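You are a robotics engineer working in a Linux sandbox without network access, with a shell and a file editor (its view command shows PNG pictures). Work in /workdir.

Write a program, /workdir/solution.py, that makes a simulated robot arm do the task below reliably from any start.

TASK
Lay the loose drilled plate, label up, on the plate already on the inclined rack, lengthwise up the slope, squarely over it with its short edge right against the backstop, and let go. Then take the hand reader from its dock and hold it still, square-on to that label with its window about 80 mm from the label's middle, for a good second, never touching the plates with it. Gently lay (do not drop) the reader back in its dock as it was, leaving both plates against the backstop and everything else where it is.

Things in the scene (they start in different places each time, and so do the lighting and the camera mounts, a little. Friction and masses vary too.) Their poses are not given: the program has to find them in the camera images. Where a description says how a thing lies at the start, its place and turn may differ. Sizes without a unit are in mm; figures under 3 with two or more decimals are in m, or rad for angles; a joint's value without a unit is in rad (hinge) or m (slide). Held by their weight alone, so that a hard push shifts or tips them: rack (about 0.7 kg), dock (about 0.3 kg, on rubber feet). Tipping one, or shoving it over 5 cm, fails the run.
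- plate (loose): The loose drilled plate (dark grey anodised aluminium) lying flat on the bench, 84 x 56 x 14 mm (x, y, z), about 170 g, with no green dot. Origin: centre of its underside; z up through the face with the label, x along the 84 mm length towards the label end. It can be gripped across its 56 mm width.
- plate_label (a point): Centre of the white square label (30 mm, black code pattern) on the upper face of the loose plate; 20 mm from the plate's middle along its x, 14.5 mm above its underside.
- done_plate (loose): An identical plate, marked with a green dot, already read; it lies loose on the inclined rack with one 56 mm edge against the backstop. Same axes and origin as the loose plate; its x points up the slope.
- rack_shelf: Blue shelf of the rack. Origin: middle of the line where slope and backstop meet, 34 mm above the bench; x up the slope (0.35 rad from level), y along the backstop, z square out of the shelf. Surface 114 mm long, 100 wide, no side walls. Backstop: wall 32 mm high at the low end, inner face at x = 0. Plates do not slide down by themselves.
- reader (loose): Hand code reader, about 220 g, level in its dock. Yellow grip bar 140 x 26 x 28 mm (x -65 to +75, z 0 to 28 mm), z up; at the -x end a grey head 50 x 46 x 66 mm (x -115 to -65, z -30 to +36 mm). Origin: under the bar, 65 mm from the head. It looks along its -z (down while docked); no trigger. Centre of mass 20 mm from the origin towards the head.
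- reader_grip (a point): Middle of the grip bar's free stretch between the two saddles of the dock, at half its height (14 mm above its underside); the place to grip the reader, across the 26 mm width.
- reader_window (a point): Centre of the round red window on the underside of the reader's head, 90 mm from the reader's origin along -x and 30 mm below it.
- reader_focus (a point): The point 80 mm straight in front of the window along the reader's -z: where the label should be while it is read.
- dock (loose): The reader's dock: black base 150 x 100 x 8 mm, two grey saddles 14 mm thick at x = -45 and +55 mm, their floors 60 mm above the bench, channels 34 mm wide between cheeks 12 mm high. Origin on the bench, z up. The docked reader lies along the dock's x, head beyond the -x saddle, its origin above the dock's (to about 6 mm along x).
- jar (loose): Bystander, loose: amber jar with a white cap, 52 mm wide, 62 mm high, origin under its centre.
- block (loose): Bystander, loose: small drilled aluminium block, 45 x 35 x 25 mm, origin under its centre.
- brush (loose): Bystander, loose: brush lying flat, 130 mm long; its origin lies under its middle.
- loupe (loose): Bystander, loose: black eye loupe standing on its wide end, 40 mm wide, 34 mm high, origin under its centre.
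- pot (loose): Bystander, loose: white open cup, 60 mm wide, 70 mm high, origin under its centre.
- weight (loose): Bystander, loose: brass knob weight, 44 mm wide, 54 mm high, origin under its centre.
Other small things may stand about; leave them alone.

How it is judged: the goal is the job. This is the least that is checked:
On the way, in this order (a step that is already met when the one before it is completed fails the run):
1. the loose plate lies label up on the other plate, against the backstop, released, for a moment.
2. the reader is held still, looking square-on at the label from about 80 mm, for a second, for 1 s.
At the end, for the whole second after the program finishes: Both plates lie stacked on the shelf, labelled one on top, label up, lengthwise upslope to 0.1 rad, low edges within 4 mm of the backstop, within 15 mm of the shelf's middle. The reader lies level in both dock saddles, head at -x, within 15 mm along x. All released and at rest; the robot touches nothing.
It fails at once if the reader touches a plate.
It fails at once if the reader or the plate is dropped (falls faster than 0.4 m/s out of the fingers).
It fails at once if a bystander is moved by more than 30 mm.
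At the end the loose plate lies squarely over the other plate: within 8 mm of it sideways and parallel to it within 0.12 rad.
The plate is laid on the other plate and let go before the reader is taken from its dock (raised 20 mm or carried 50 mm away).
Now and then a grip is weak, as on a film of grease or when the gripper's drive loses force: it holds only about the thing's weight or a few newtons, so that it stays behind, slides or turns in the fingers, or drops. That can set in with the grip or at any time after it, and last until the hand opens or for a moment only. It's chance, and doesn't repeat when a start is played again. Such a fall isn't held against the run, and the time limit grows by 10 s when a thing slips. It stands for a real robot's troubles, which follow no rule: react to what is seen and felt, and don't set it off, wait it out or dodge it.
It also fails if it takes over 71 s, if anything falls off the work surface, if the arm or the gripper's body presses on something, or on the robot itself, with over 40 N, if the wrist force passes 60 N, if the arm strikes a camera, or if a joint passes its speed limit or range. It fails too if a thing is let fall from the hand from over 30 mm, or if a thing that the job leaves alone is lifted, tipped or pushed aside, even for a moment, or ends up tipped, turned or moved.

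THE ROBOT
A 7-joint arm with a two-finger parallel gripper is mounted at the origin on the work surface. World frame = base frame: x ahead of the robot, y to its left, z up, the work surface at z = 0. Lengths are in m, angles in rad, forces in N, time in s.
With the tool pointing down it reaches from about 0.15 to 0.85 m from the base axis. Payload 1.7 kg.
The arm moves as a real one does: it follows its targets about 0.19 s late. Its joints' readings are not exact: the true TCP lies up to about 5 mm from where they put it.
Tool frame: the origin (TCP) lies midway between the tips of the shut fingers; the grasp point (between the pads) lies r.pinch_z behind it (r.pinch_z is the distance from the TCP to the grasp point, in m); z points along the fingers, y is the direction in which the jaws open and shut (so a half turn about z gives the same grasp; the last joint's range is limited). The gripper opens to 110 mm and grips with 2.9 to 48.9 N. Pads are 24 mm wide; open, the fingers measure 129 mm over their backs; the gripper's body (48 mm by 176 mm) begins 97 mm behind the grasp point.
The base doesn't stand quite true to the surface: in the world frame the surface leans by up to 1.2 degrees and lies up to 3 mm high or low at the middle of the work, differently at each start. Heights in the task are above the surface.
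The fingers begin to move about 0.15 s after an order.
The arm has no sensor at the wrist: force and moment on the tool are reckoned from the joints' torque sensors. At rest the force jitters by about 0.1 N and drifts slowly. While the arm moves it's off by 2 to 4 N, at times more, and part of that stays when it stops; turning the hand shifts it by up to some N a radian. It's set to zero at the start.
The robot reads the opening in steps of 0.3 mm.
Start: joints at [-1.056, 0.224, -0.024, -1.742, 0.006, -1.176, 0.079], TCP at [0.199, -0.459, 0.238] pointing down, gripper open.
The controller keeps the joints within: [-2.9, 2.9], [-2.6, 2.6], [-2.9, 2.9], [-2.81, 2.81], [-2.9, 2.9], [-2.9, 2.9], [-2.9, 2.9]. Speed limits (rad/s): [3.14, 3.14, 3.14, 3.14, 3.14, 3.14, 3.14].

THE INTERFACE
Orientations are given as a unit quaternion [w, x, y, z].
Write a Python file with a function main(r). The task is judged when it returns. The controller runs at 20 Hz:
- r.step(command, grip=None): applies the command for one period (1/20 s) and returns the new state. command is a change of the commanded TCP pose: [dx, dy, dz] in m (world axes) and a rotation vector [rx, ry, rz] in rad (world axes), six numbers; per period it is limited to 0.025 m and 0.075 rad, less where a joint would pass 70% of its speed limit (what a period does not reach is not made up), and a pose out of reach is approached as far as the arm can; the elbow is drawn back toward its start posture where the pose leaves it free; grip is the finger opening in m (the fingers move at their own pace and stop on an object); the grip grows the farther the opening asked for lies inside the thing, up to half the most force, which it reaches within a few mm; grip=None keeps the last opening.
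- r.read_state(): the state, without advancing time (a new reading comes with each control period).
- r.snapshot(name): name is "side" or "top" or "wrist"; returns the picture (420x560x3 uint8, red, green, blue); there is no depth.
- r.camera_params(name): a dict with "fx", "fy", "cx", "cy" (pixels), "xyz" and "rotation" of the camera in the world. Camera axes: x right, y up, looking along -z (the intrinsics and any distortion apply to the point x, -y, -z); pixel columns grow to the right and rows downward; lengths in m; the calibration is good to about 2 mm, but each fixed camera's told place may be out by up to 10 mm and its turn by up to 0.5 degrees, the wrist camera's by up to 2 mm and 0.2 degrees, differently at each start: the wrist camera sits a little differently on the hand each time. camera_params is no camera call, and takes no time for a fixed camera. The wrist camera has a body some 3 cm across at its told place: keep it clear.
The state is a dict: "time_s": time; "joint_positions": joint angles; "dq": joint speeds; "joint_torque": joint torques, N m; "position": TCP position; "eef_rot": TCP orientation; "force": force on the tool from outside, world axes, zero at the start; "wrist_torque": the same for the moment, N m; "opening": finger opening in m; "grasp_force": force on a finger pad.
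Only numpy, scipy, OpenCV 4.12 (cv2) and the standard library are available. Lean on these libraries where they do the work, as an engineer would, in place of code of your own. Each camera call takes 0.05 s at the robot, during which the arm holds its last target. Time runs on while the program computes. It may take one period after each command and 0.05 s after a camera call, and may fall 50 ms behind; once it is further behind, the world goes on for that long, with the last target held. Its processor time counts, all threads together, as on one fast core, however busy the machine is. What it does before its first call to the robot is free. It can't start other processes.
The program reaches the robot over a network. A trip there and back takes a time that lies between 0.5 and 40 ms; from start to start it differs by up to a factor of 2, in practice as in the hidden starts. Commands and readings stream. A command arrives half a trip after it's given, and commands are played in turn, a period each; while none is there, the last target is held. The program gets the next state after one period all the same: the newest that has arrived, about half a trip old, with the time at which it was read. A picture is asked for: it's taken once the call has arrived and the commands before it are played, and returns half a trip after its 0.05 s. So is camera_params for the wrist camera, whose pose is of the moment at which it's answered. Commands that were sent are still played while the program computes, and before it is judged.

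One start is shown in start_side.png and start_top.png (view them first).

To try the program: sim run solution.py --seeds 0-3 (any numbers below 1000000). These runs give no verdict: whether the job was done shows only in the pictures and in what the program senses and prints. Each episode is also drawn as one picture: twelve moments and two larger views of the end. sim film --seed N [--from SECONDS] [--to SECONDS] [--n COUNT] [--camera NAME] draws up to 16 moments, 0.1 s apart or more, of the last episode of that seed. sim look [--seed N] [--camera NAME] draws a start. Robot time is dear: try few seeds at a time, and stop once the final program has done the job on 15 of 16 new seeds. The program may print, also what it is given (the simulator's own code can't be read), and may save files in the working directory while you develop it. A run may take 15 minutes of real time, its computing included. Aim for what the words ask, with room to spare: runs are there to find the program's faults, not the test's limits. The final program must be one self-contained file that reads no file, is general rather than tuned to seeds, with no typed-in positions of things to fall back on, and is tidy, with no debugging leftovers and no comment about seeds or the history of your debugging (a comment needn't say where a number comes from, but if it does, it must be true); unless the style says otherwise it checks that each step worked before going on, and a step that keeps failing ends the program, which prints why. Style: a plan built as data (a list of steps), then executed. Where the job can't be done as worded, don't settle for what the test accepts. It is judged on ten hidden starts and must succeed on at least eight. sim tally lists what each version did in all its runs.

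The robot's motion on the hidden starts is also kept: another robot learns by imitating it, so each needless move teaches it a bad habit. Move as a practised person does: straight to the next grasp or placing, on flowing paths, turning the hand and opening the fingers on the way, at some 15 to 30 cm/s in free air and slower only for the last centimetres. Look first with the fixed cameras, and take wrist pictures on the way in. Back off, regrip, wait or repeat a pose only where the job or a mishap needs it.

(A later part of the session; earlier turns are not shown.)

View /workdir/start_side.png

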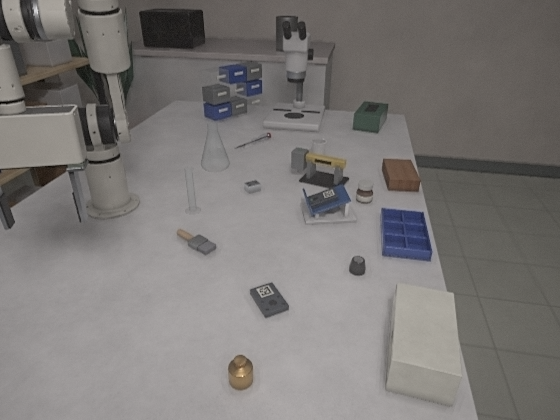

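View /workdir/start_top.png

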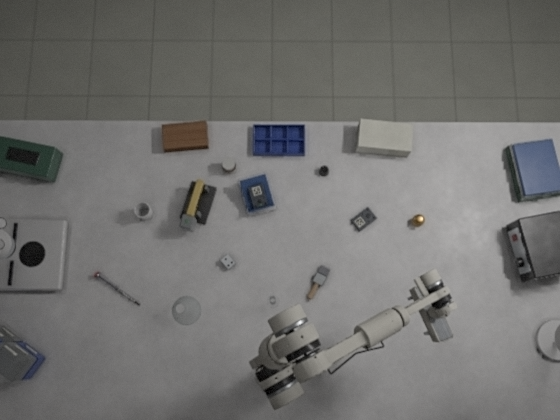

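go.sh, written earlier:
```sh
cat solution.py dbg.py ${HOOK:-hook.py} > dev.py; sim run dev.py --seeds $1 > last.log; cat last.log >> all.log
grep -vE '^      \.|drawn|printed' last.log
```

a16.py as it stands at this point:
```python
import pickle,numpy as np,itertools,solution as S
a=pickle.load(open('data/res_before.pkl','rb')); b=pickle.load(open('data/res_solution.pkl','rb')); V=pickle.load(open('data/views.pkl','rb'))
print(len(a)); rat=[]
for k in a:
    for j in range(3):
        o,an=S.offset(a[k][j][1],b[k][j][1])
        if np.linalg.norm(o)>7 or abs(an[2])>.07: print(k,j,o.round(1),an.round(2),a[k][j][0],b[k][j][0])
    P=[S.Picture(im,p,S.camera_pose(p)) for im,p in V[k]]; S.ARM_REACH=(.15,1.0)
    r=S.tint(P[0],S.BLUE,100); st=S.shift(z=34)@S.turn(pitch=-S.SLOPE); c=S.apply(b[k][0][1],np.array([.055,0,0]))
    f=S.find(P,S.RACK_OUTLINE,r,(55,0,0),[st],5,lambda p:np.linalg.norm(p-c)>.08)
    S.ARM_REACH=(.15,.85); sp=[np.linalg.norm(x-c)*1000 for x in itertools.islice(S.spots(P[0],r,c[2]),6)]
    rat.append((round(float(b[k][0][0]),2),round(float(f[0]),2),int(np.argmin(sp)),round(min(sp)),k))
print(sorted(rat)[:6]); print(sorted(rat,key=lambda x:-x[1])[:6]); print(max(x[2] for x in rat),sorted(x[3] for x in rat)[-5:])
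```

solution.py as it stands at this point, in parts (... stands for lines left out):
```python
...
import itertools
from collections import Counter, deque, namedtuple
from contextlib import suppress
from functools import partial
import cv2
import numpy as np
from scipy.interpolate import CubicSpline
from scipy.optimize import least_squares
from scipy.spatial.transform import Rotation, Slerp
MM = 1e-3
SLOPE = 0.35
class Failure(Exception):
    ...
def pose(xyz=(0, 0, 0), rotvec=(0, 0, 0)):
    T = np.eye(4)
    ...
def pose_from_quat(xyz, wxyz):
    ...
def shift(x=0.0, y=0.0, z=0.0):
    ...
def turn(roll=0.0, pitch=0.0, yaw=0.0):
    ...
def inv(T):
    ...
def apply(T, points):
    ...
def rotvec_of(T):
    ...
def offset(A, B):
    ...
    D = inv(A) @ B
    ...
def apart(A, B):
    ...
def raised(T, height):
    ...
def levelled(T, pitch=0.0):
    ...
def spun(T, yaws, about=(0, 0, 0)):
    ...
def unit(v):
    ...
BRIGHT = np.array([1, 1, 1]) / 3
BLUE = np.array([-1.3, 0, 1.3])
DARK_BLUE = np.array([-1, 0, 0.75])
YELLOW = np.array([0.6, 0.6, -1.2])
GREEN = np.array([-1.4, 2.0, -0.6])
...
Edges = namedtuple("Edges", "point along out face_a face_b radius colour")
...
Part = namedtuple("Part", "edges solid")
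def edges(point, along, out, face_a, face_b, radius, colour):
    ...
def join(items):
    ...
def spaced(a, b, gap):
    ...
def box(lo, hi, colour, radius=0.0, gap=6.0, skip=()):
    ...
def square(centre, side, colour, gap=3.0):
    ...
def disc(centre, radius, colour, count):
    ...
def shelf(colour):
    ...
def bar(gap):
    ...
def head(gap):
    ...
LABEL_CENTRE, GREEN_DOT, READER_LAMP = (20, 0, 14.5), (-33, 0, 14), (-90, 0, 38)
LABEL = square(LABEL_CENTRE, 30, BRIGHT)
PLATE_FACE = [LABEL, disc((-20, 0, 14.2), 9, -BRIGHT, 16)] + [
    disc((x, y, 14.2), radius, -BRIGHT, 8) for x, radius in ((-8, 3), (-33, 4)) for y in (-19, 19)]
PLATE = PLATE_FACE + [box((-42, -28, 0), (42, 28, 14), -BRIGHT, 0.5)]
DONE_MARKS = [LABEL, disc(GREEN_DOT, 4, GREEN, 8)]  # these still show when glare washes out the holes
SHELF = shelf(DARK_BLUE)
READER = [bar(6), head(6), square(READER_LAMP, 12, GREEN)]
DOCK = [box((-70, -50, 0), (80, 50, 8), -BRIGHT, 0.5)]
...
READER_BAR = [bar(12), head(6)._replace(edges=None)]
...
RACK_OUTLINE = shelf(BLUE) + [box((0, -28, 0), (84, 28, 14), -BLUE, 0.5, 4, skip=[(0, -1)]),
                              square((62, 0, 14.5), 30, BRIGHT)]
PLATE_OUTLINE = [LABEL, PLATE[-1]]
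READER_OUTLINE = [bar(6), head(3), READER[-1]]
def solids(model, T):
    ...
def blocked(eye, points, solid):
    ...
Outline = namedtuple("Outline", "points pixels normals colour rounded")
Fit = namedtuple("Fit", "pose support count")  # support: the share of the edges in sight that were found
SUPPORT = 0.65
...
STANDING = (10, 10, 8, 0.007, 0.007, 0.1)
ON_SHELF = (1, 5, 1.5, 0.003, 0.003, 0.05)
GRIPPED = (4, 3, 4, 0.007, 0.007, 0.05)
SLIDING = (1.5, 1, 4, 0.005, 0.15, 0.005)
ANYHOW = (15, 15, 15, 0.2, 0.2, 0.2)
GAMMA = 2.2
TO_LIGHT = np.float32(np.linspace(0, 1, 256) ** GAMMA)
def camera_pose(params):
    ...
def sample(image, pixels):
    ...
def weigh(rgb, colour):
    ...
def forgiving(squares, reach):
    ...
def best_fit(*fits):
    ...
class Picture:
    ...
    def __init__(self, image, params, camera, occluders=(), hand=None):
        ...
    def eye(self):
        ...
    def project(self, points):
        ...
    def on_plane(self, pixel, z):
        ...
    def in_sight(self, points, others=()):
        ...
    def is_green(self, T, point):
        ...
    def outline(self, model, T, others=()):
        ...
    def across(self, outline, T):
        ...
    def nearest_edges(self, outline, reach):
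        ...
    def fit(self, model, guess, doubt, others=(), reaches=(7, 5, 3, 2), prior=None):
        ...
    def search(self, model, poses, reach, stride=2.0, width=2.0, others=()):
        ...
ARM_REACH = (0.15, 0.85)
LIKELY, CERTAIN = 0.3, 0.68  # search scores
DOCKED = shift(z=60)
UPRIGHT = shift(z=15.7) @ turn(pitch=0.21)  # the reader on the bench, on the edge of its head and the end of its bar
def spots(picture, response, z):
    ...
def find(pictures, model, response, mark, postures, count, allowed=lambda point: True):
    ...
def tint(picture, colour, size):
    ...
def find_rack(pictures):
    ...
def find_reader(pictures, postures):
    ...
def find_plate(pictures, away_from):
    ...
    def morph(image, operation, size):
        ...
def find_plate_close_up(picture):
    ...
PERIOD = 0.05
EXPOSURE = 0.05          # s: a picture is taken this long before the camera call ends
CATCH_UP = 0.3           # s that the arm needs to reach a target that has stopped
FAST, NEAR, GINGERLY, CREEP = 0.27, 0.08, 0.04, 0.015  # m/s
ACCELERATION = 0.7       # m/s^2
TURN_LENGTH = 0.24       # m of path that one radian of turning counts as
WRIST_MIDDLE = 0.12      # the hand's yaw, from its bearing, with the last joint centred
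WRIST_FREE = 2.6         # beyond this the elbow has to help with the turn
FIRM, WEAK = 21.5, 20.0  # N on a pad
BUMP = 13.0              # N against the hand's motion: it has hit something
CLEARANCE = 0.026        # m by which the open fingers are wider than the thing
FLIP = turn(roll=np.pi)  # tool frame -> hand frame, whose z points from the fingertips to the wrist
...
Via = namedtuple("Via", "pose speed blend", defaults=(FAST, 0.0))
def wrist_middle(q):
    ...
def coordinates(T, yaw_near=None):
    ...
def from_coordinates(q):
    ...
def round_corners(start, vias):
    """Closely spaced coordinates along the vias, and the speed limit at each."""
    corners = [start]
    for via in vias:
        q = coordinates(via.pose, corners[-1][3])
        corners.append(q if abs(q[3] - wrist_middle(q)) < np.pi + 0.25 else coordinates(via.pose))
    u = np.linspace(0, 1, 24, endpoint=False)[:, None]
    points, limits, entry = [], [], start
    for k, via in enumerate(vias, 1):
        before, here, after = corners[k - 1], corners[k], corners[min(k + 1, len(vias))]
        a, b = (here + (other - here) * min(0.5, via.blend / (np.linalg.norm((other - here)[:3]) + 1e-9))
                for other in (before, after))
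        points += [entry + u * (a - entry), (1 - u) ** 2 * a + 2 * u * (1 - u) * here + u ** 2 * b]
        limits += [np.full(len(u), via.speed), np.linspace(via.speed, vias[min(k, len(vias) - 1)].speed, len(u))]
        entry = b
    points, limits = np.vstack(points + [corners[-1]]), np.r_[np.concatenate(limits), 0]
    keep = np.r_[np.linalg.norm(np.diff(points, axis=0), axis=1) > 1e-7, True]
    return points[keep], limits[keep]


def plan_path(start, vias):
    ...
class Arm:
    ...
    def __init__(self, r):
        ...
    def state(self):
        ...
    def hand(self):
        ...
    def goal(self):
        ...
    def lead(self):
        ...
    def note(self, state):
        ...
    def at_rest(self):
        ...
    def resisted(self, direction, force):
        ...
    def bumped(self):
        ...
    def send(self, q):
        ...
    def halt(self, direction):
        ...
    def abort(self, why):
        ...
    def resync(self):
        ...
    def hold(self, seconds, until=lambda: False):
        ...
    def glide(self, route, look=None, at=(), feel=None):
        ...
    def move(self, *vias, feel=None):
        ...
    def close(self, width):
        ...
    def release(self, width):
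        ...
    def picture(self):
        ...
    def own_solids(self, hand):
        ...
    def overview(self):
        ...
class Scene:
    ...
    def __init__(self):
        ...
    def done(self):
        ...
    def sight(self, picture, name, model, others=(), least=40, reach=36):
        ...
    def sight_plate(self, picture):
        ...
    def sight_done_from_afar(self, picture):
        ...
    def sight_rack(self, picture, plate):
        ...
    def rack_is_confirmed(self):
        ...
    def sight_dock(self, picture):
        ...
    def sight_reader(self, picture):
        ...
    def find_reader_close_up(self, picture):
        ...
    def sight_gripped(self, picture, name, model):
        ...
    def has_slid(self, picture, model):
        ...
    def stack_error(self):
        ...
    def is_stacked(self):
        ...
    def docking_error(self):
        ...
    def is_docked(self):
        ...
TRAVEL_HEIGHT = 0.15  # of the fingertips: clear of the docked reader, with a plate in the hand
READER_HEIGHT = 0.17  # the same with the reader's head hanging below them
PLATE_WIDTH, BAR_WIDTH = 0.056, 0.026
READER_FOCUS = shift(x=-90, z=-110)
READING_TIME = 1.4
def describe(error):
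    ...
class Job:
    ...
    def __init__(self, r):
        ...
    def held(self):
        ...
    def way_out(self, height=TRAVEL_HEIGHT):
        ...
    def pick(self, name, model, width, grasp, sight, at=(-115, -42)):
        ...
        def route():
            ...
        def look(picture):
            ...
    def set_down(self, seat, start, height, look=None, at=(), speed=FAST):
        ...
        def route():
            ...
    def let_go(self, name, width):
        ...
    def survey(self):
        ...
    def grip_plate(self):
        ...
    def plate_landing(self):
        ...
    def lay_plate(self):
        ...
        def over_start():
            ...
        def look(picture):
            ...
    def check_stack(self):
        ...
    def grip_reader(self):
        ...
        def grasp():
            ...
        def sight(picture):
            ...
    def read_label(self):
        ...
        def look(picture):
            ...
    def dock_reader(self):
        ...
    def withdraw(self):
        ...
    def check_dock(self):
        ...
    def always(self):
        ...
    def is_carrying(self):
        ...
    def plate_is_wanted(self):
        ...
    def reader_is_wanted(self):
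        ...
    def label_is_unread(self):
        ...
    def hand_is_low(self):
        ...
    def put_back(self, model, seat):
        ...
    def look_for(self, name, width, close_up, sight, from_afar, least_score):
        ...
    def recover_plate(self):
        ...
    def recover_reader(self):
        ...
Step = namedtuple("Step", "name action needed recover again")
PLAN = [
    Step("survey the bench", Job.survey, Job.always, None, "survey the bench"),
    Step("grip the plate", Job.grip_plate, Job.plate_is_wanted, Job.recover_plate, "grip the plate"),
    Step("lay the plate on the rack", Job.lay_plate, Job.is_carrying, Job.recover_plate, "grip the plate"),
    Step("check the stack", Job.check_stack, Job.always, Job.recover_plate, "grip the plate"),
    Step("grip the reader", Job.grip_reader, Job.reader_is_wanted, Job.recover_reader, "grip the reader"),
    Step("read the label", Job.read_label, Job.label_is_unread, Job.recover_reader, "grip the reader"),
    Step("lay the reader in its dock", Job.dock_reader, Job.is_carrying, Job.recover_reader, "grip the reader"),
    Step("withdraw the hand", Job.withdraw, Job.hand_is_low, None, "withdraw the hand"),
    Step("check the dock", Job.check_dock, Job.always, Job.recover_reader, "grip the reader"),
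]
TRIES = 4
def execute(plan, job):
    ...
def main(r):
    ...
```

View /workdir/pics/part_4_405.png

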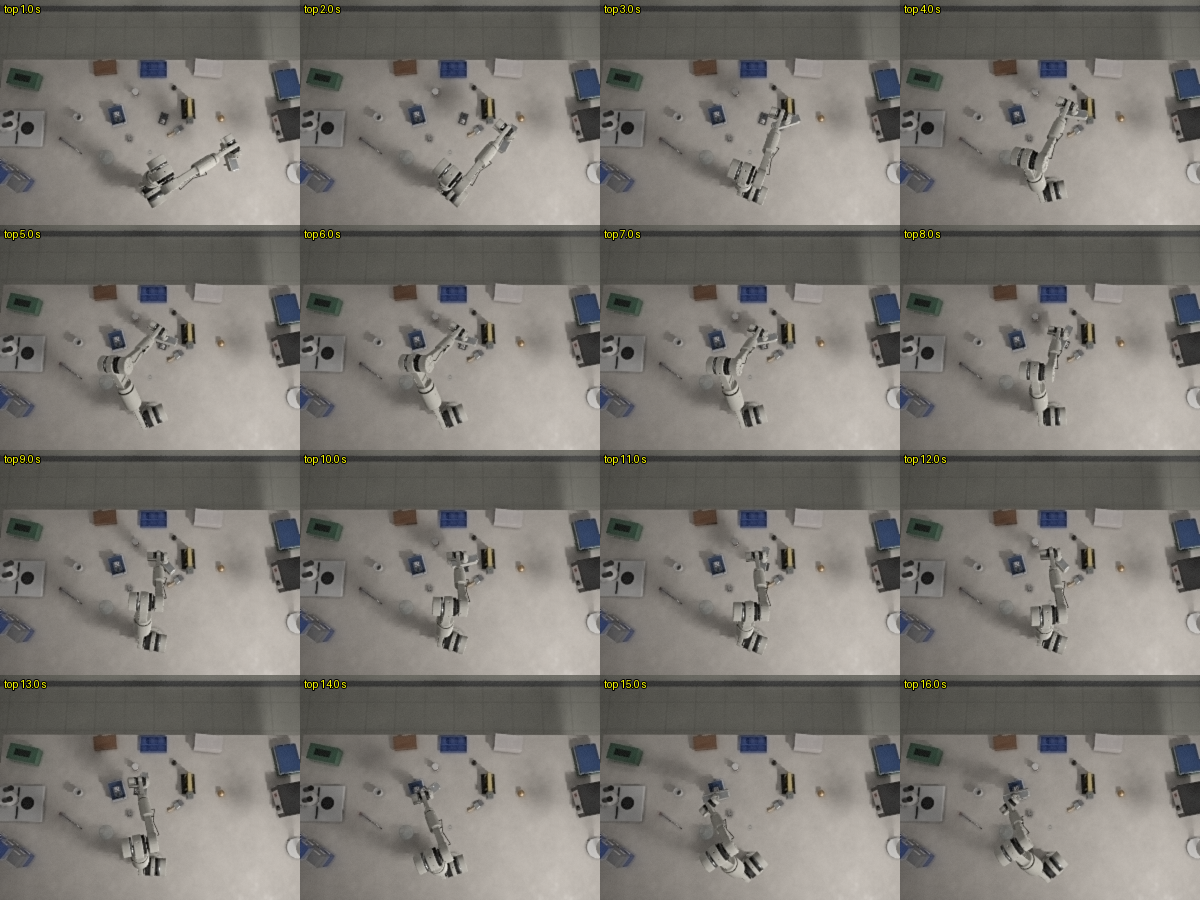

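```bash
cd /workdir && bash go.sh 405 && python3 - <<'E'
import pickle,glob,os,numpy as np, solution as S
np.set_printoptions(precision=2,suppress=True,linewidth=200)
d=pickle.load(open(max(glob.glob('/workdir/data/r_*'),key=os.path.getmtime),'rb')); y=None
for n,(c,g,s) in enumerate(d['log']):
    q=S.coordinates(S.pose_from_quat(s['position'],s['eef_rot'])@S.FLIP,y); y=q[3]
    if n%8==0 and s['time_s']<17: print('%.1f'%s['time_s'],q,'twist %.2f'%(q[3]-S.wrist_middle(q)),s['joint_positions'])
E
```

```text
seed 405: ran (39.43 s, 0.38 s of it while the program computed)
  peaks (forces smoothed over 0.04 s; joint_speed as a share of its limit): {'wrist_N': 16.42, 'joint_speed': 0.55}
    gripped 5.62 [ 0.446 -0.    -3.364] [-0.001  0.004  0.001]
    touch 15.7 [ 1.479 -0.121  0.812] [ 0.001 -0.003  0.   ]
    The plate is stacked, to within -0.7 mm along, -0.0 mm sideways, -0.6 mm up, 0.00 rad.
    gripped 20.67 [15.812 -0.     9.271] [-0.     0.001  0.012]
    SLID 23.15 [ 0.303 -0.249 -2.391] [ 0.    -0.038 -0.005] (0.91, 33)
    At 23.1 s I could not read the label: the reader slides in the fingers.
    touch 26.39 [ 0.368 -0.527  1.33 ] [-0.    -0.001  0.   ]
    FOUND 27.13 reader [ 0.568 -0.254  0.056  0.046 -0.006  0.001]
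    gripped 28.06 [16.59   0.     7.217] [-0.     0.002  0.002]
    The reader was held on the label, to within -0.2 mm along, -1.6 mm sideways, 0.3 mm up, 0.00 rad.
    touch 36.43 [ 0.293 -0.419 -0.059] [-0.    -0.001  0.   ]
    The reader is docked, off the dock's middle by -3.5 mm along, -1.7 mm sideways, 0.0 mm up, 0.01 rad.
    The job is done.
    rec 100843_685
1 run
0.5 [ 0.2  -0.46  0.24 -1.16  0.    0.  ] twist -0.12 [-1.06  0.22 -0.02 -1.74  0.01 -1.18  0.08]
0.9 [ 0.21 -0.45  0.24 -1.24 -0.   -0.  ] twist -0.22 [-1.03  0.21 -0.03 -1.76  0.01 -1.17  0.18]
1.3 [ 0.25 -0.4   0.23 -1.51  0.    0.  ] twist -0.61 [-0.91  0.18 -0.03 -1.83  0.01 -1.13  0.57]
1.7 [ 0.29 -0.35  0.22 -1.83  0.    0.  ] twist -1.06 [-0.78  0.15 -0.02 -1.89  0.   -1.1   1.03]
2.1 [ 0.33 -0.3   0.21 -2.14  0.    0.  ] twist -1.51 [-0.65  0.15 -0.01 -1.92  0.   -1.07  1.48]
2.5 [ 0.37 -0.26  0.2  -2.45  0.    0.  ] twist -1.96 [-0.52  0.15  0.01 -1.94 -0.   -1.05  1.93]
2.9 [ 0.41 -0.21  0.18 -2.76 -0.   -0.  ] twist -2.41 [-0.39  0.18  0.02 -1.94 -0.   -1.02  2.38]
3.3 [ 0.44 -0.17  0.18 -3.   -0.   -0.  ] twist -2.75 [-0.29  0.22  0.02 -1.91 -0.   -1.01  2.73]
3.7 [ 0.46 -0.14  0.17 -3.16 -0.   -0.01] twist -2.99 [-0.04  0.29 -0.21 -1.85  0.08 -1.01  2.88]
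4.1 [ 0.48 -0.11  0.15 -3.32 -0.   -0.  ] twist -3.21 [ 0.32  0.48 -0.63 -1.77  0.33 -1.01  2.89]
4.7 [ 0.5  -0.07  0.06 -3.44  0.01 -0.01] twist -3.41 [ 0.44  0.69 -0.73 -1.79  0.59 -0.88  2.87]
5.2 [ 0.5  -0.07  0.01 -3.43  0.01 -0.  ] twist -3.42 [ 0.4   0.77 -0.66 -1.82  0.66 -0.77  2.83]
5.7 [ 0.5  -0.07  0.   -3.44  0.01 -0.  ] twist -3.42 [ 0.4   0.77 -0.66 -1.83  0.66 -0.76  2.82]
6.1 [ 0.5  -0.07  0.   -3.37  0.01 -0.  ] twist -3.35 [ 0.39  0.76 -0.64 -1.83  0.65 -0.76  2.77]
6.5 [ 0.5  -0.07  0.   -3.22  0.01 -0.  ] twist -3.20 [ 0.37  0.73 -0.6  -1.84  0.59 -0.74  2.66]
6.9 [ 0.5  -0.07  0.01 -3.    0.01 -0.  ] twist -2.98 [ 0.3   0.67 -0.49 -1.86  0.47 -0.72  2.54]
7.3 [ 0.5  -0.07  0.02 -2.72  0.01 -0.  ] twist -2.70 [ 0.22  0.61 -0.38 -1.88  0.34 -0.7   2.36]
7.8 [ 0.5  -0.07  0.03 -2.24  0.01 -0.  ] twist -2.22 [ 0.11  0.55 -0.22 -1.91  0.19 -0.7   2.01]
8.2 [ 0.5  -0.07  0.04 -1.79  0.01 -0.  ] twist -1.77 [ 0.01  0.5  -0.09 -1.93  0.08 -0.72  1.65]
8.6 [ 0.5  -0.07  0.05 -1.34  0.01 -0.  ] twist -1.32 [-0.08  0.46  0.02 -1.94  0.   -0.75  1.27]
9.0 [ 0.5  -0.07  0.06 -0.89  0.01 -0.  ] twist -0.87 [-0.15  0.43  0.11 -1.95 -0.05 -0.77  0.88]
9.4 [ 0.5  -0.07  0.07 -0.44  0.01 -0.  ] twist -0.42 [-0.21  0.4   0.19 -1.96 -0.1  -0.8   0.47]
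9.8 [ 0.5  -0.07  0.08  0.01  0.01 -0.  ] twist 0.03 [-0.25  0.38  0.25 -1.96 -0.13 -0.83  0.05]
10.2 [ 0.5  -0.07  0.09  0.46  0.01 -0.  ] twist 0.48 [-0.29  0.36  0.3  -1.96 -0.14 -0.85 -0.38]
10.6 [ 0.5  -0.07  0.1   0.91  0.01 -0.  ] twist 0.93 [-0.32  0.33  0.34 -1.97 -0.15 -0.87 -0.81]
11.0 [ 0.5  -0.06  0.12  1.36  0.   -0.  ] twist 1.37 [-0.35  0.31  0.37 -1.97 -0.15 -0.89 -1.26]
11.4 [ 0.5  -0.06  0.13  1.81 -0.    0.  ] twist 1.81 [-0.36  0.29  0.4  -1.96 -0.14 -0.92 -1.71]
11.8 [ 0.5  -0.04  0.14  2.23 -0.02  0.  ] twist 2.20 [-0.36  0.27  0.42 -1.94 -0.11 -0.97 -2.12]
12.2 [ 0.49  0.    0.15  2.24 -0.07 -0.  ] twist 2.11 [-0.27  0.27  0.39 -1.91 -0.05 -1.02 -2.1 ]
12.6 [ 0.49  0.05  0.15  1.89 -0.12 -0.  ] twist 1.68 [-0.15  0.27  0.31 -1.9   0.05 -1.   -1.77]
13.0 [ 0.49  0.09  0.15  1.53 -0.17 -0.  ] twist 1.23 [-0.04  0.25  0.24 -1.93  0.14 -0.94 -1.42]
13.5 [ 0.48  0.14  0.15  1.15 -0.23 -0.  ] twist 0.75 [ 0.1   0.21  0.17 -1.98  0.19 -0.81 -1.  ]
14.0 [ 0.48  0.19  0.15  0.76 -0.28 -0.  ] twist 0.26 [ 0.31  0.18  0.1  -2.05  0.13 -0.65 -0.44]
14.4 [ 0.48  0.23  0.15  0.44 -0.33 -0.  ] twist -0.13 [ 0.55  0.2  -0.   -2.08 -0.08 -0.53  0.18]
14.8 [ 0.48  0.25  0.13  0.28 -0.36  0.  ] twist -0.32 [ 0.71  0.27 -0.09 -2.08 -0.2  -0.46  0.51]
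15.2 [ 0.5   0.26  0.07  0.27 -0.36 -0.  ] twist -0.32 [ 0.72  0.4  -0.12 -2.08 -0.22 -0.34  0.54]
15.7 [ 0.5   0.26  0.06  0.28 -0.36 -0.  ] twist -0.32 [ 0.73  0.42 -0.13 -2.08 -0.21 -0.31  0.52]
16.1 [ 0.5   0.26  0.06  0.28 -0.36 -0.  ] twist -0.32 [ 0.74  0.43 -0.15 -2.08 -0.19 -0.31  0.51]
16.4 [ 0.5   0.26  0.06  0.28 -0.36 -0.  ] twist -0.32 [ 0.76  0.43 -0.16 -2.08 -0.18 -0.3   0.5 ]
16.9 [ 0.5   0.26  0.06  0.28 -0.36 -0.  ] twist -0.32 [ 0.76  0.43 -0.17 -2.08 -0.16 -0.3   0.49]
```

```bash
cd /workdir && cp solution.py before.py && python3 - <<'E'
s=open('solution.py').read()
a='''        q = coordinates(via.pose, corners[-1][3])
        corners.append(q if abs(q[3] - wrist_middle(q)) < np.pi + 0.25 else coordinates(via.pose))
'''
b='''        # A small turn is made as it is, even past the half turn; a large one goes by way of the wrist's middle.
        q = coordinates(via.pose, corners[-1][3])
        corners.append(q if abs(q[3] - corners[-1][3]) < 0.5 else coordinates(via.pose))
'''
assert s.count(a)==1; open('solution.py','w').write(s.replace(a,b))
E
cat > a22.py <<'E'
import pickle,sys,importlib,numpy as np
S=importlib.import_module(sys.argv[1]); rng=np.random.default_rng(0)
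res=pickle.load(open('data/res_solution.pkl','rb')); out=[]
class Arm(S.Arm):
    def __init__(s):
        s.target=np.array([.199,-.459,.238,-1.16,0,0]); s.moves=[]; s.carrying=None; s.mount=np.eye(4)
    hand=property(lambda s:s.goal); state=property(lambda s:{'time_s':s.__dict__.setdefault('t',0)})
    def glide(s,route,look=None,at=(),feel=None):
        p,t=S.plan_path(s.target,route())
        if s.bend: s.bend(); s.bend=None; p[-1]=S.coordinates(route()[-1].pose,p[-1,3])
        dy=np.abs(np.diff(p[:,3])); low=p[1:,2]<min(p[0,2],p[-1,2])+.05
        s.moves.append((t[-1],dy.sum()-abs(p[-1,3]-p[0,3]),dy.sum(),dy[low][:-1].sum(),np.abs(p[:,3]-S.wrist_middle(p)).max(),np.hypot(*p[:,:2].T).min())); s.target=p[-1]
    def hold(s,*a): s.t=s.state['time_s']+1
    def close(s,w): pass
    def release(s,w): pass
    def resync(s): return False
    def picture(s): return type('P',(),dict(hand=s.goal,camera=s.goal))
class Scene(S.Scene):
    def sight_gripped(s,p,n,m): s.in_hand=S.inv(p.hand)@s.at[n]
    def sight_dock(s,p): pass
    def has_slid(s,*a): return False
S.print=lambda *a:None
for k,r in res.items():
  for yaw in np.r_[rng.uniform(-np.pi,np.pi,4),np.pi+rng.uniform(-.5,.5,10)]:
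    j=S.Job.__new__(S.Job); j.arm,j.scene,j.reader_in_dock=Arm(),Scene(),None; sc=j.scene
    P=r[2][1]; sc.at=dict(shelf=r[0][1],reader=r[1][1],plate=S.pose(P[:3,3],(0,0,yaw+S.wrist_middle(P[:3,3]))),dock=r[1][1]@S.inv(S.DOCKED))
    j.arm.bend=lambda: sc.at.update(plate=sc.at['plate']@S.turn(yaw=rng.uniform(-.08,.08)))
    j.grip_plate(); j.lay_plate(); j.grip_reader(); j.read_label(); j.dock_reader(); j.withdraw()
    out.append(j.arm.moves)
o=np.array(out); np.set_printoptions(precision=2,suppress=True)
print('time, back-and-forth turn, turn, turn when low, twist'); print(o.max(0)[:,:5]); print('min radius',o[...,5].min(),'median times',np.median(o[...,0],0))
E
python3 a22.py before; python3 a22.py solution
```

```text
time, back-and-forth turn, turn, turn when low, twist
[[ 5.32  0.16  4.84  0.    3.44]
 [10.33  6.42  9.13  1.91  3.44]
 [ 0.35  0.    0.    0.    1.05]
 [ 4.14  0.    0.69  0.    1.06]
 [ 3.71  0.    0.69  0.    1.03]
 [ 4.41  0.    0.69  0.    1.03]
 [ 0.65  0.    0.    0.    1.03]]
min radius 0.3357789843432322 median times [4.03 4.62 0.35 2.49 2.08 2.78 0.65]
time, back-and-forth turn, turn, turn when low, twist
[[5.73 0.16 5.12 0.   3.2 ]
 [5.75 0.   4.08 0.   3.2 ]
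 [0.35 0.   0.   0.   1.05]
 [4.14 0.   0.69 0.   1.06]
 [3.71 0.   0.69 0.   1.03]
 [4.41 0.   0.69 0.   1.03]
 [0.65 0.   0.   0.   1.03]]
min radius 0.3357789843432322 median times [4.04 4.62 0.35 2.49 2.08 2.78 0.65]
```

```bash
cd /workdir && md5sum solution.py; awk 'length>120' solution.py; sim run solution.py --seeds 405,412-415 | tee final4.log | grep -v -E "printed"
```

```text
66d56adc122c58ccde35551d237076a9  solution.py
seed 405: ran (26.8 s, 0.25 s of it while the program computed)
  peaks (forces smoothed over 0.04 s; joint_speed as a share of its limit): {'wrist_N': 14.72, 'joint_speed': 0.54}
    The plate is stacked, to within -0.6 mm along, -0.3 mm sideways, -0.3 mm up, 0.00 rad.
    The reader was held on the label, to within -0.3 mm along, -1.5 mm sideways, 0.4 mm up, 0.00 rad.
    The reader is docked, off the dock's middle by -3.0 mm along, -2.2 mm sideways, 0.0 mm up, 0.00 rad.
    The job is done.
seed 412: ran (26.13 s, 0.41 s of it while the program computed)
  peaks (forces smoothed over 0.04 s; joint_speed as a share of its limit): {'wrist_N': 15.59, 'joint_speed': 0.36}
    At 6.1 s I could not lay the plate on the rack: the grip has gone weak.
    The plate is stacked, to within 0.2 mm along, -0.4 mm sideways, 1.0 mm up, 0.01 rad.
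    The reader was held on the label, to within 0.1 mm along, 0.3 mm sideways, 0.2 mm up, 0.00 rad.
    The reader is docked, off the dock's middle by 4.7 mm along, -0.9 mm sideways, 0.0 mm up, 0.00 rad.
    The job is done.
seed 413: ran (30.51 s, 0.45 s of it while the program computed)
  peaks (forces smoothed over 0.04 s; joint_speed as a share of its limit): {'wrist_N': 9.16, 'joint_speed': 0.27}
    The plate is stacked, to within -0.5 mm along, -0.9 mm sideways, -0.1 mm up, 0.01 rad.
    At 16.4 s I could not read the label: the grip has gone weak.
    The reader was held on the label, to within 0.7 mm along, -0.9 mm sideways, 1.3 mm up, 0.00 rad.
    The reader is docked, off the dock's middle by 1.1 mm along, -2.6 mm sideways, 0.0 mm up, 0.00 rad.
    The job is done.
seed 414: ran (26.94 s, 0.43 s of it while the program computed)
  peaks (forces smoothed over 0.04 s; joint_speed as a share of its limit): {'wrist_N': 15.74, 'joint_speed': 0.52}
    The plate is stacked, to within 0.0 mm along, -1.3 mm sideways, 0.4 mm up, 0.01 rad.
    At 13.7 s I could not read the label: the grip has gone weak.
    The reader was held on the label, to within 0.7 mm along, -1.6 mm sideways, 0.3 mm up, 0.00 rad.
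    The reader is docked, off the dock's middle by 1.8 mm along, -1.4 mm sideways, 0.0 mm up, 0.00 rad.
    The job is done.
seed 415: ran (22.93 s, 0.36 s of it while the program computed)
  peaks (forces smoothed over 0.04 s; joint_speed as a share of its limit): {'wrist_N': 11.43, 'joint_speed': 0.46}
    The plate is stacked, to within -0.3 mm along, -1.5 mm sideways, 0.2 mm up, 0.01 rad.
    The reader was held on the label, to within 0.0 mm along, -1.2 mm sideways, 1.0 mm up, 0.00 rad.
    The reader is docked, off the dock's middle by 4.9 mm along, -1.1 mm sideways, -0.0 mm up, 0.00 rad.
    The job is done.
seed 405 drawn, picture: /workdir/pics/film_174_405.png
seed 412 drawn, picture: /workdir/pics/film_174_412.png
seed 413 drawn, picture: /workdir/pics/film_174_413.png
seed 414 drawn, picture: /workdir/pics/film_174_414.png
seed 415 drawn, picture: /workdir/pics/film_174_415.png
5 run
```

```bash
cd /workdir && sim run solution.py --seeds 416-419 | tee -a final4.log | grep -v -E "printed"
```

```text
seed 416: ran (26.87 s, 0.34 s of it while the program computed)
  peaks (forces smoothed over 0.04 s; joint_speed as a share of its limit): {'wrist_N': 10.84, 'joint_speed': 0.25}
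    The plate is stacked, to within 0.6 mm along, 0.7 mm sideways, 1.2 mm up, 0.00 rad.
    The reader was held on the label, to within 0.6 mm along, 1.4 mm sideways, -0.1 mm up, 0.00 rad.
    The reader is docked, off the dock's middle by 3.3 mm along, -0.5 mm sideways, -0.0 mm up, 0.00 rad.
    The job is done.
seed 417: ran (22.37 s, 0.33 s of it while the program computed)
  peaks (forces smoothed over 0.04 s; joint_speed as a share of its limit): {'wrist_N': 12.51, 'joint_speed': 0.52}
    The plate is stacked, to within 0.1 mm along, -0.4 mm sideways, 0.3 mm up, 0.01 rad.
    The reader was held on the label, to within -0.3 mm along, -1.1 mm sideways, 0.7 mm up, 0.00 rad.
    The reader is docked, off the dock's middle by 6.2 mm along, -1.3 mm sideways, 0.0 mm up, 0.01 rad.
    The job is done.
seed 418: ran (22.79 s, 0.24 s of it while the program computed)
  peaks (forces smoothed over 0.04 s; joint_speed as a share of its limit): {'wrist_N': 19.07, 'joint_speed': 0.27}
    The plate is stacked, to within -0.5 mm along, 0.4 mm sideways, -0.0 mm up, 0.00 rad.
    The reader was held on the label, to within 0.0 mm along, 1.2 mm sideways, 0.2 mm up, 0.00 rad.
    The reader is docked, off the dock's middle by 1.7 mm along, -0.4 mm sideways, 0.0 mm up, 0.00 rad.
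    The job is done.
seed 419: ran (25.09 s, 0.42 s of it while the program computed)
  peaks (forces smoothed over 0.04 s; joint_speed as a share of its limit): {'wrist_N': 11.24, 'joint_speed': 0.44}
    At 5.6 s I could not lay the plate on the rack: the grip has gone weak.
    The plate is stacked, to within -0.3 mm along, -0.8 mm sideways, 0.1 mm up, 0.01 rad.
    The reader was held on the label, to within 0.4 mm along, -1.0 mm sideways, 0.7 mm up, 0.00 rad.
    The reader is docked, off the dock's middle by 0.2 mm along, -0.8 mm sideways, 0.0 mm up, 0.00 rad.
    The job is done.
seed 416 drawn, picture: /workdir/pics/film_178_416.png
seed 417 drawn, picture: /workdir/pics/film_178_417.png
seed 418 drawn, picture: /workdir/pics/film_178_418.png
seed 419 drawn, picture: /workdir/pics/film_178_419.png
4 run
```

```bash
cd /workdir && sim run solution.py --seeds 420-423 | tee -a final4.log | grep -v -E "printed"
```

```text
seed 420: ran (23.74 s, 0.27 s of it while the program computed)
  peaks (forces smoothed over 0.04 s; joint_speed as a share of its limit): {'wrist_N': 10.05, 'joint_speed': 0.23}
    The plate is stacked, to within -0.4 mm along, -0.1 mm sideways, -0.0 mm up, 0.01 rad.
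    The reader was held on the label, to within -0.0 mm along, 0.9 mm sideways, 0.2 mm up, 0.00 rad.
    The reader is docked, off the dock's middle by 2.2 mm along, -0.6 mm sideways, 0.0 mm up, 0.00 rad.
    The job is done.
seed 421: ran (22.56 s, 0.35 s of it while the program computed)
  peaks (forces smoothed over 0.04 s; joint_speed as a share of its limit): {'wrist_N': 12.57, 'joint_speed': 0.34}
    The plate is stacked, to within 0.1 mm along, -0.6 mm sideways, 0.2 mm up, 0.01 rad.
    The reader was held on the label, to within 0.8 mm along, -1.0 mm sideways, 1.4 mm up, 0.00 rad.
    The reader is docked, off the dock's middle by 4.5 mm along, -1.0 mm sideways, -0.0 mm up, 0.00 rad.
    The job is done.
seed 422: ran (20.58 s, 0.36 s of it while the program computed)
  peaks (forces smoothed over 0.04 s; joint_speed as a share of its limit): {'wrist_N': 14.03, 'joint_speed': 0.37}
    The plate is stacked, to within 0.2 mm along, -0.2 mm sideways, 0.3 mm up, 0.00 rad.
    The reader was held on the label, to within 0.5 mm along, -0.8 mm sideways, 0.1 mm up, 0.00 rad.
    The reader is docked, off the dock's middle by 4.3 mm along, -0.7 mm sideways, 0.0 mm up, 0.00 rad.
    The job is done.
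seed 423: ran (22.42 s, 0.38 s of it while the program computed)
  peaks (forces smoothed over 0.04 s; joint_speed as a share of its limit): {'wrist_N': 14.55, 'joint_speed': 0.31}
    The plate is stacked, to within -0.0 mm along, -0.3 mm sideways, 0.3 mm up, 0.00 rad.
    The reader was held on the label, to within 0.2 mm along, -1.2 mm sideways, 0.4 mm up, 0.00 rad.
    The reader is docked, off the dock's middle by 5.9 mm along, -3.4 mm sideways, -0.0 mm up, 0.00 rad.
    The job is done.
seed 420 drawn, picture: /workdir/pics/film_182_420.png
seed 421 drawn, picture: /workdir/pics/film_182_421.png
seed 422 drawn, picture: /workdir/pics/film_182_422.png
seed 423 drawn, picture: /workdir/pics/film_182_423.png
4 run
```

```bash
cd /workdir && sim run solution.py --seeds 424-427 | tee -a final4.log | grep -v -E "printed"; sim tally | tail -12; md5sum solution.py
```

```text
seed 424: ran (25.06 s, 0.27 s of it while the program computed)
  peaks (forces smoothed over 0.04 s; joint_speed as a share of its limit): {'wrist_N': 16.21, 'joint_speed': 0.35}
    The plate is stacked, to within 0.3 mm along, -0.9 mm sideways, 0.6 mm up, 0.00 rad.
    The reader was held on the label, to within 0.3 mm along, -1.7 mm sideways, 0.3 mm up, 0.00 rad.
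    The reader is docked, off the dock's middle by 6.1 mm along, -1.1 mm sideways, 0.0 mm up, 0.00 rad.
    The job is done.
seed 425: ran (23.2 s, 0.34 s of it while the program computed)
  peaks (forces smoothed over 0.04 s; joint_speed as a share of its limit): {'wrist_N': 14.13, 'joint_speed': 0.46}
    The plate is stacked, to within -0.4 mm along, -0.4 mm sideways, 0.1 mm up, 0.01 rad.
    The reader was held on the label, to within -0.3 mm along, 0.5 mm sideways, 0.4 mm up, 0.00 rad.
    The reader is docked, off the dock's middle by 4.6 mm along, -0.6 mm sideways, 0.0 mm up, 0.00 rad.
    The job is done.
seed 426: ran (20.2 s, 0.37 s of it while the program computed)
  peaks (forces smoothed over 0.04 s; joint_speed as a share of its limit): {'wrist_N': 11.56, 'joint_speed': 0.21}
    The plate is stacked, to within -0.1 mm along, -0.1 mm sideways, 0.3 mm up, 0.01 rad.
    The reader was held on the label, to within 0.5 mm along, -1.1 mm sideways, 0.4 mm up, 0.00 rad.
    The reader is docked, off the dock's middle by 3.3 mm along, -0.6 mm sideways, -0.0 mm up, 0.00 rad.
    The job is done.
seed 427: ran (24.07 s, 0.35 s of it while the program computed)
  peaks (forces smoothed over 0.04 s; joint_speed as a share of its limit): {'wrist_N': 10.72, 'joint_speed': 0.48}
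    The plate is stacked, to within 0.6 mm along, -0.5 mm sideways, 1.0 mm up, 0.00 rad.
    The reader was held on the label, to within 0.3 mm along, 0.9 mm sideways, 0.2 mm up, 0.00 rad.
    The reader is docked, off the dock's middle by 5.4 mm along, -0.7 mm sideways, 0.0 mm up, 0.00 rad.
    The job is done.
seed 424 drawn, picture: /workdir/pics/film_186_424.png
seed 425 drawn, picture: /workdir/pics/film_186_425.png
seed 426 drawn, picture: /workdir/pics/film_186_426.png
seed 427 drawn, picture: /workdir/pics/film_186_427.png
4 run
version 10, dev.py: 4 runs, on seeds 10-11,100-101; peak wrist force 14 N, highest fall 115 mm, largest shift of a thing to be left alone 0 mm
version 11, dev.py: 4 runs, on seeds 102-104,106; peak wrist force 56 N, highest fall 110 mm, largest shift of a thing to be left alone 33 mm
version 12, dev.py: 6 runs, on seeds 107-110,122,126; peak wrist force 17 N, highest fall 0 mm, largest shift of a thing to be left alone 0 mm
version 13, dev.py: 3 runs, on seeds 109,122,126; peak wrist force 18 N, highest fall 0 mm, largest shift of a thing to be left alone 0 mm
version 14, dev.py: 3 runs, on seeds 111-113; peak wrist force 34 N, highest fall 102 mm, largest shift of a thing to be left alone 0 mm
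version 15, solution.py: 8 runs, on seeds 200-207; peak wrist force 64 N, highest fall 0 mm, largest shift of a thing to be left alone 0 mm
version 16, probe3.py: 31 runs, on seeds 206,300-329; peak wrist force 0 N, highest fall 0 mm, largest shift of a thing to be left alone 0 mm
version 17, dev.py: 3 runs, on seeds 101,110,206; peak wrist force 12 N, highest fall 0 mm, largest shift of a thing to be left alone 0 mm
version 18, solution.py: 4 runs, on seeds 400-403; peak wrist force 21 N, highest fall 0 mm, largest shift of a thing to be left alone 0 mm
version 19, solution.py: 8 runs, on seeds 404-411; peak wrist force 15 N, highest fall 0 mm, largest shift of a thing to be left alone 0 mm
version 20, dev.py: 1 runs, on seeds 405; peak wrist force 16 N, highest fall 0 mm, largest shift of a thing to be left alone 0 mm
version 21, solution.py as it stands: 17 runs, on seeds 405,412-427; peak wrist force 19 N, highest fall 0 mm, largest shift of a thing to be left alone 0 mm
66d56adc122c58ccde35551d237076a9  solution.py
```

```bash
cd /workdir && python3 - <<'E'
import cv2,glob,numpy as np
t=[]
for s in range(412,428):
    im=cv2.imread(sorted(glob.glob('pics/film_*_%d.png'%s))[-1]); b=im[675:]
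    w=cv2.resize(b[60:440,200:420],(150,260)); top=cv2.resize(b[130:310,730:1050],(462,260),interpolation=cv2.INTER_CUBIC)
    v=np.uint8(np.clip(np.hstack([w,top])*1.25,0,255)); cv2.putText(v,str(s),(2,16),0,.6,(0,0,255),2); t.append(v)
t+= [t[0]*0]*2
cv2.imwrite('z.png',np.vstack([np.hstack(t[i:i+3]) for i in range(0,18,3)]))
E
sim film --seed 423 --from 7 --to 22.3 --n 16 --camera wrist
```

View /workdir/z.png

```text
picture: /workdir/pics/part_5_423.png
```

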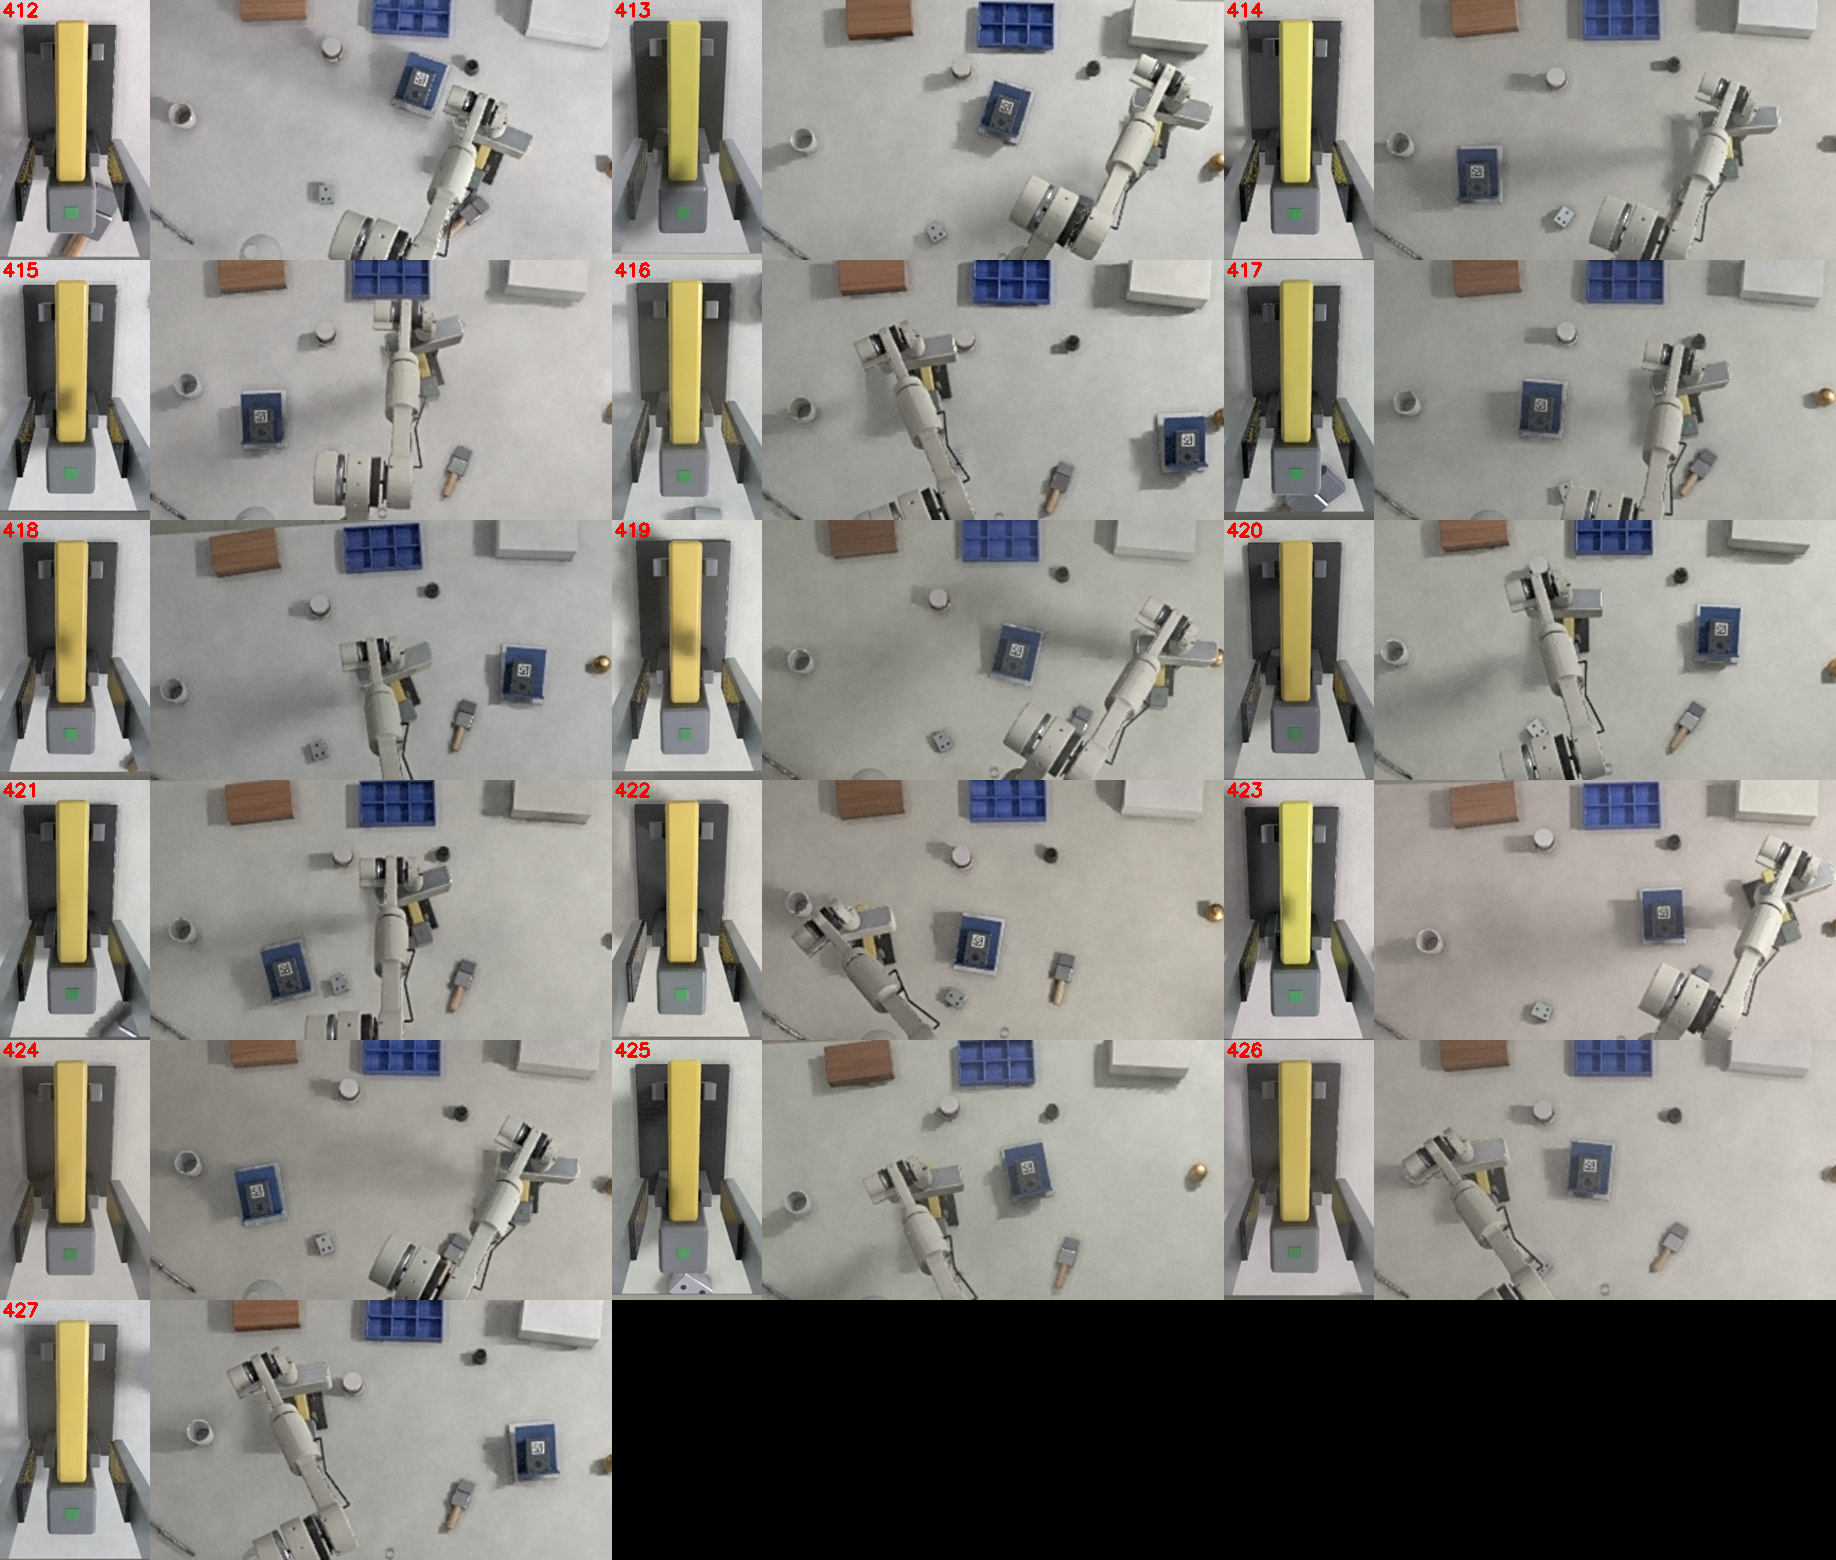

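View /workdir/pics/part_5_423.png

```bash
cd /workdir && grep -niE "seed|debug|open\(|pickle" solution.py; python3 -m pyflakes solution.py; md5sum solution.py; grep -c "job is done" final4.log; grep "could not" final4.log
```

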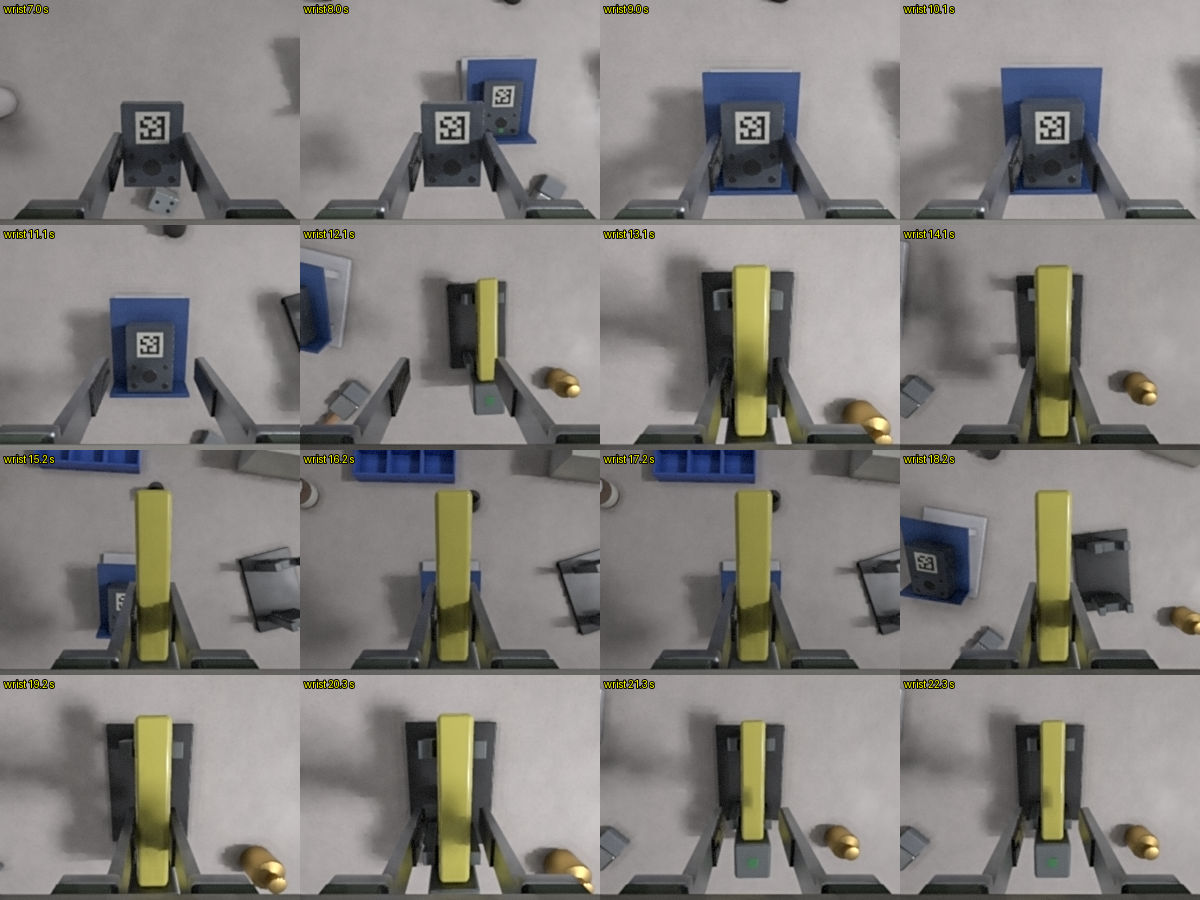

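```text
66d56adc122c58ccde35551d237076a9  solution.py
17
    At 6.1 s I could not lay the plate on the rack: the grip has gone weak.
    At 16.4 s I could not read the label: the grip has gone weak.
    At 13.7 s I could not read the label: the grip has gone weak.
    At 5.6 s I could not lay the plate on the rack: the grip has gone weak.
```

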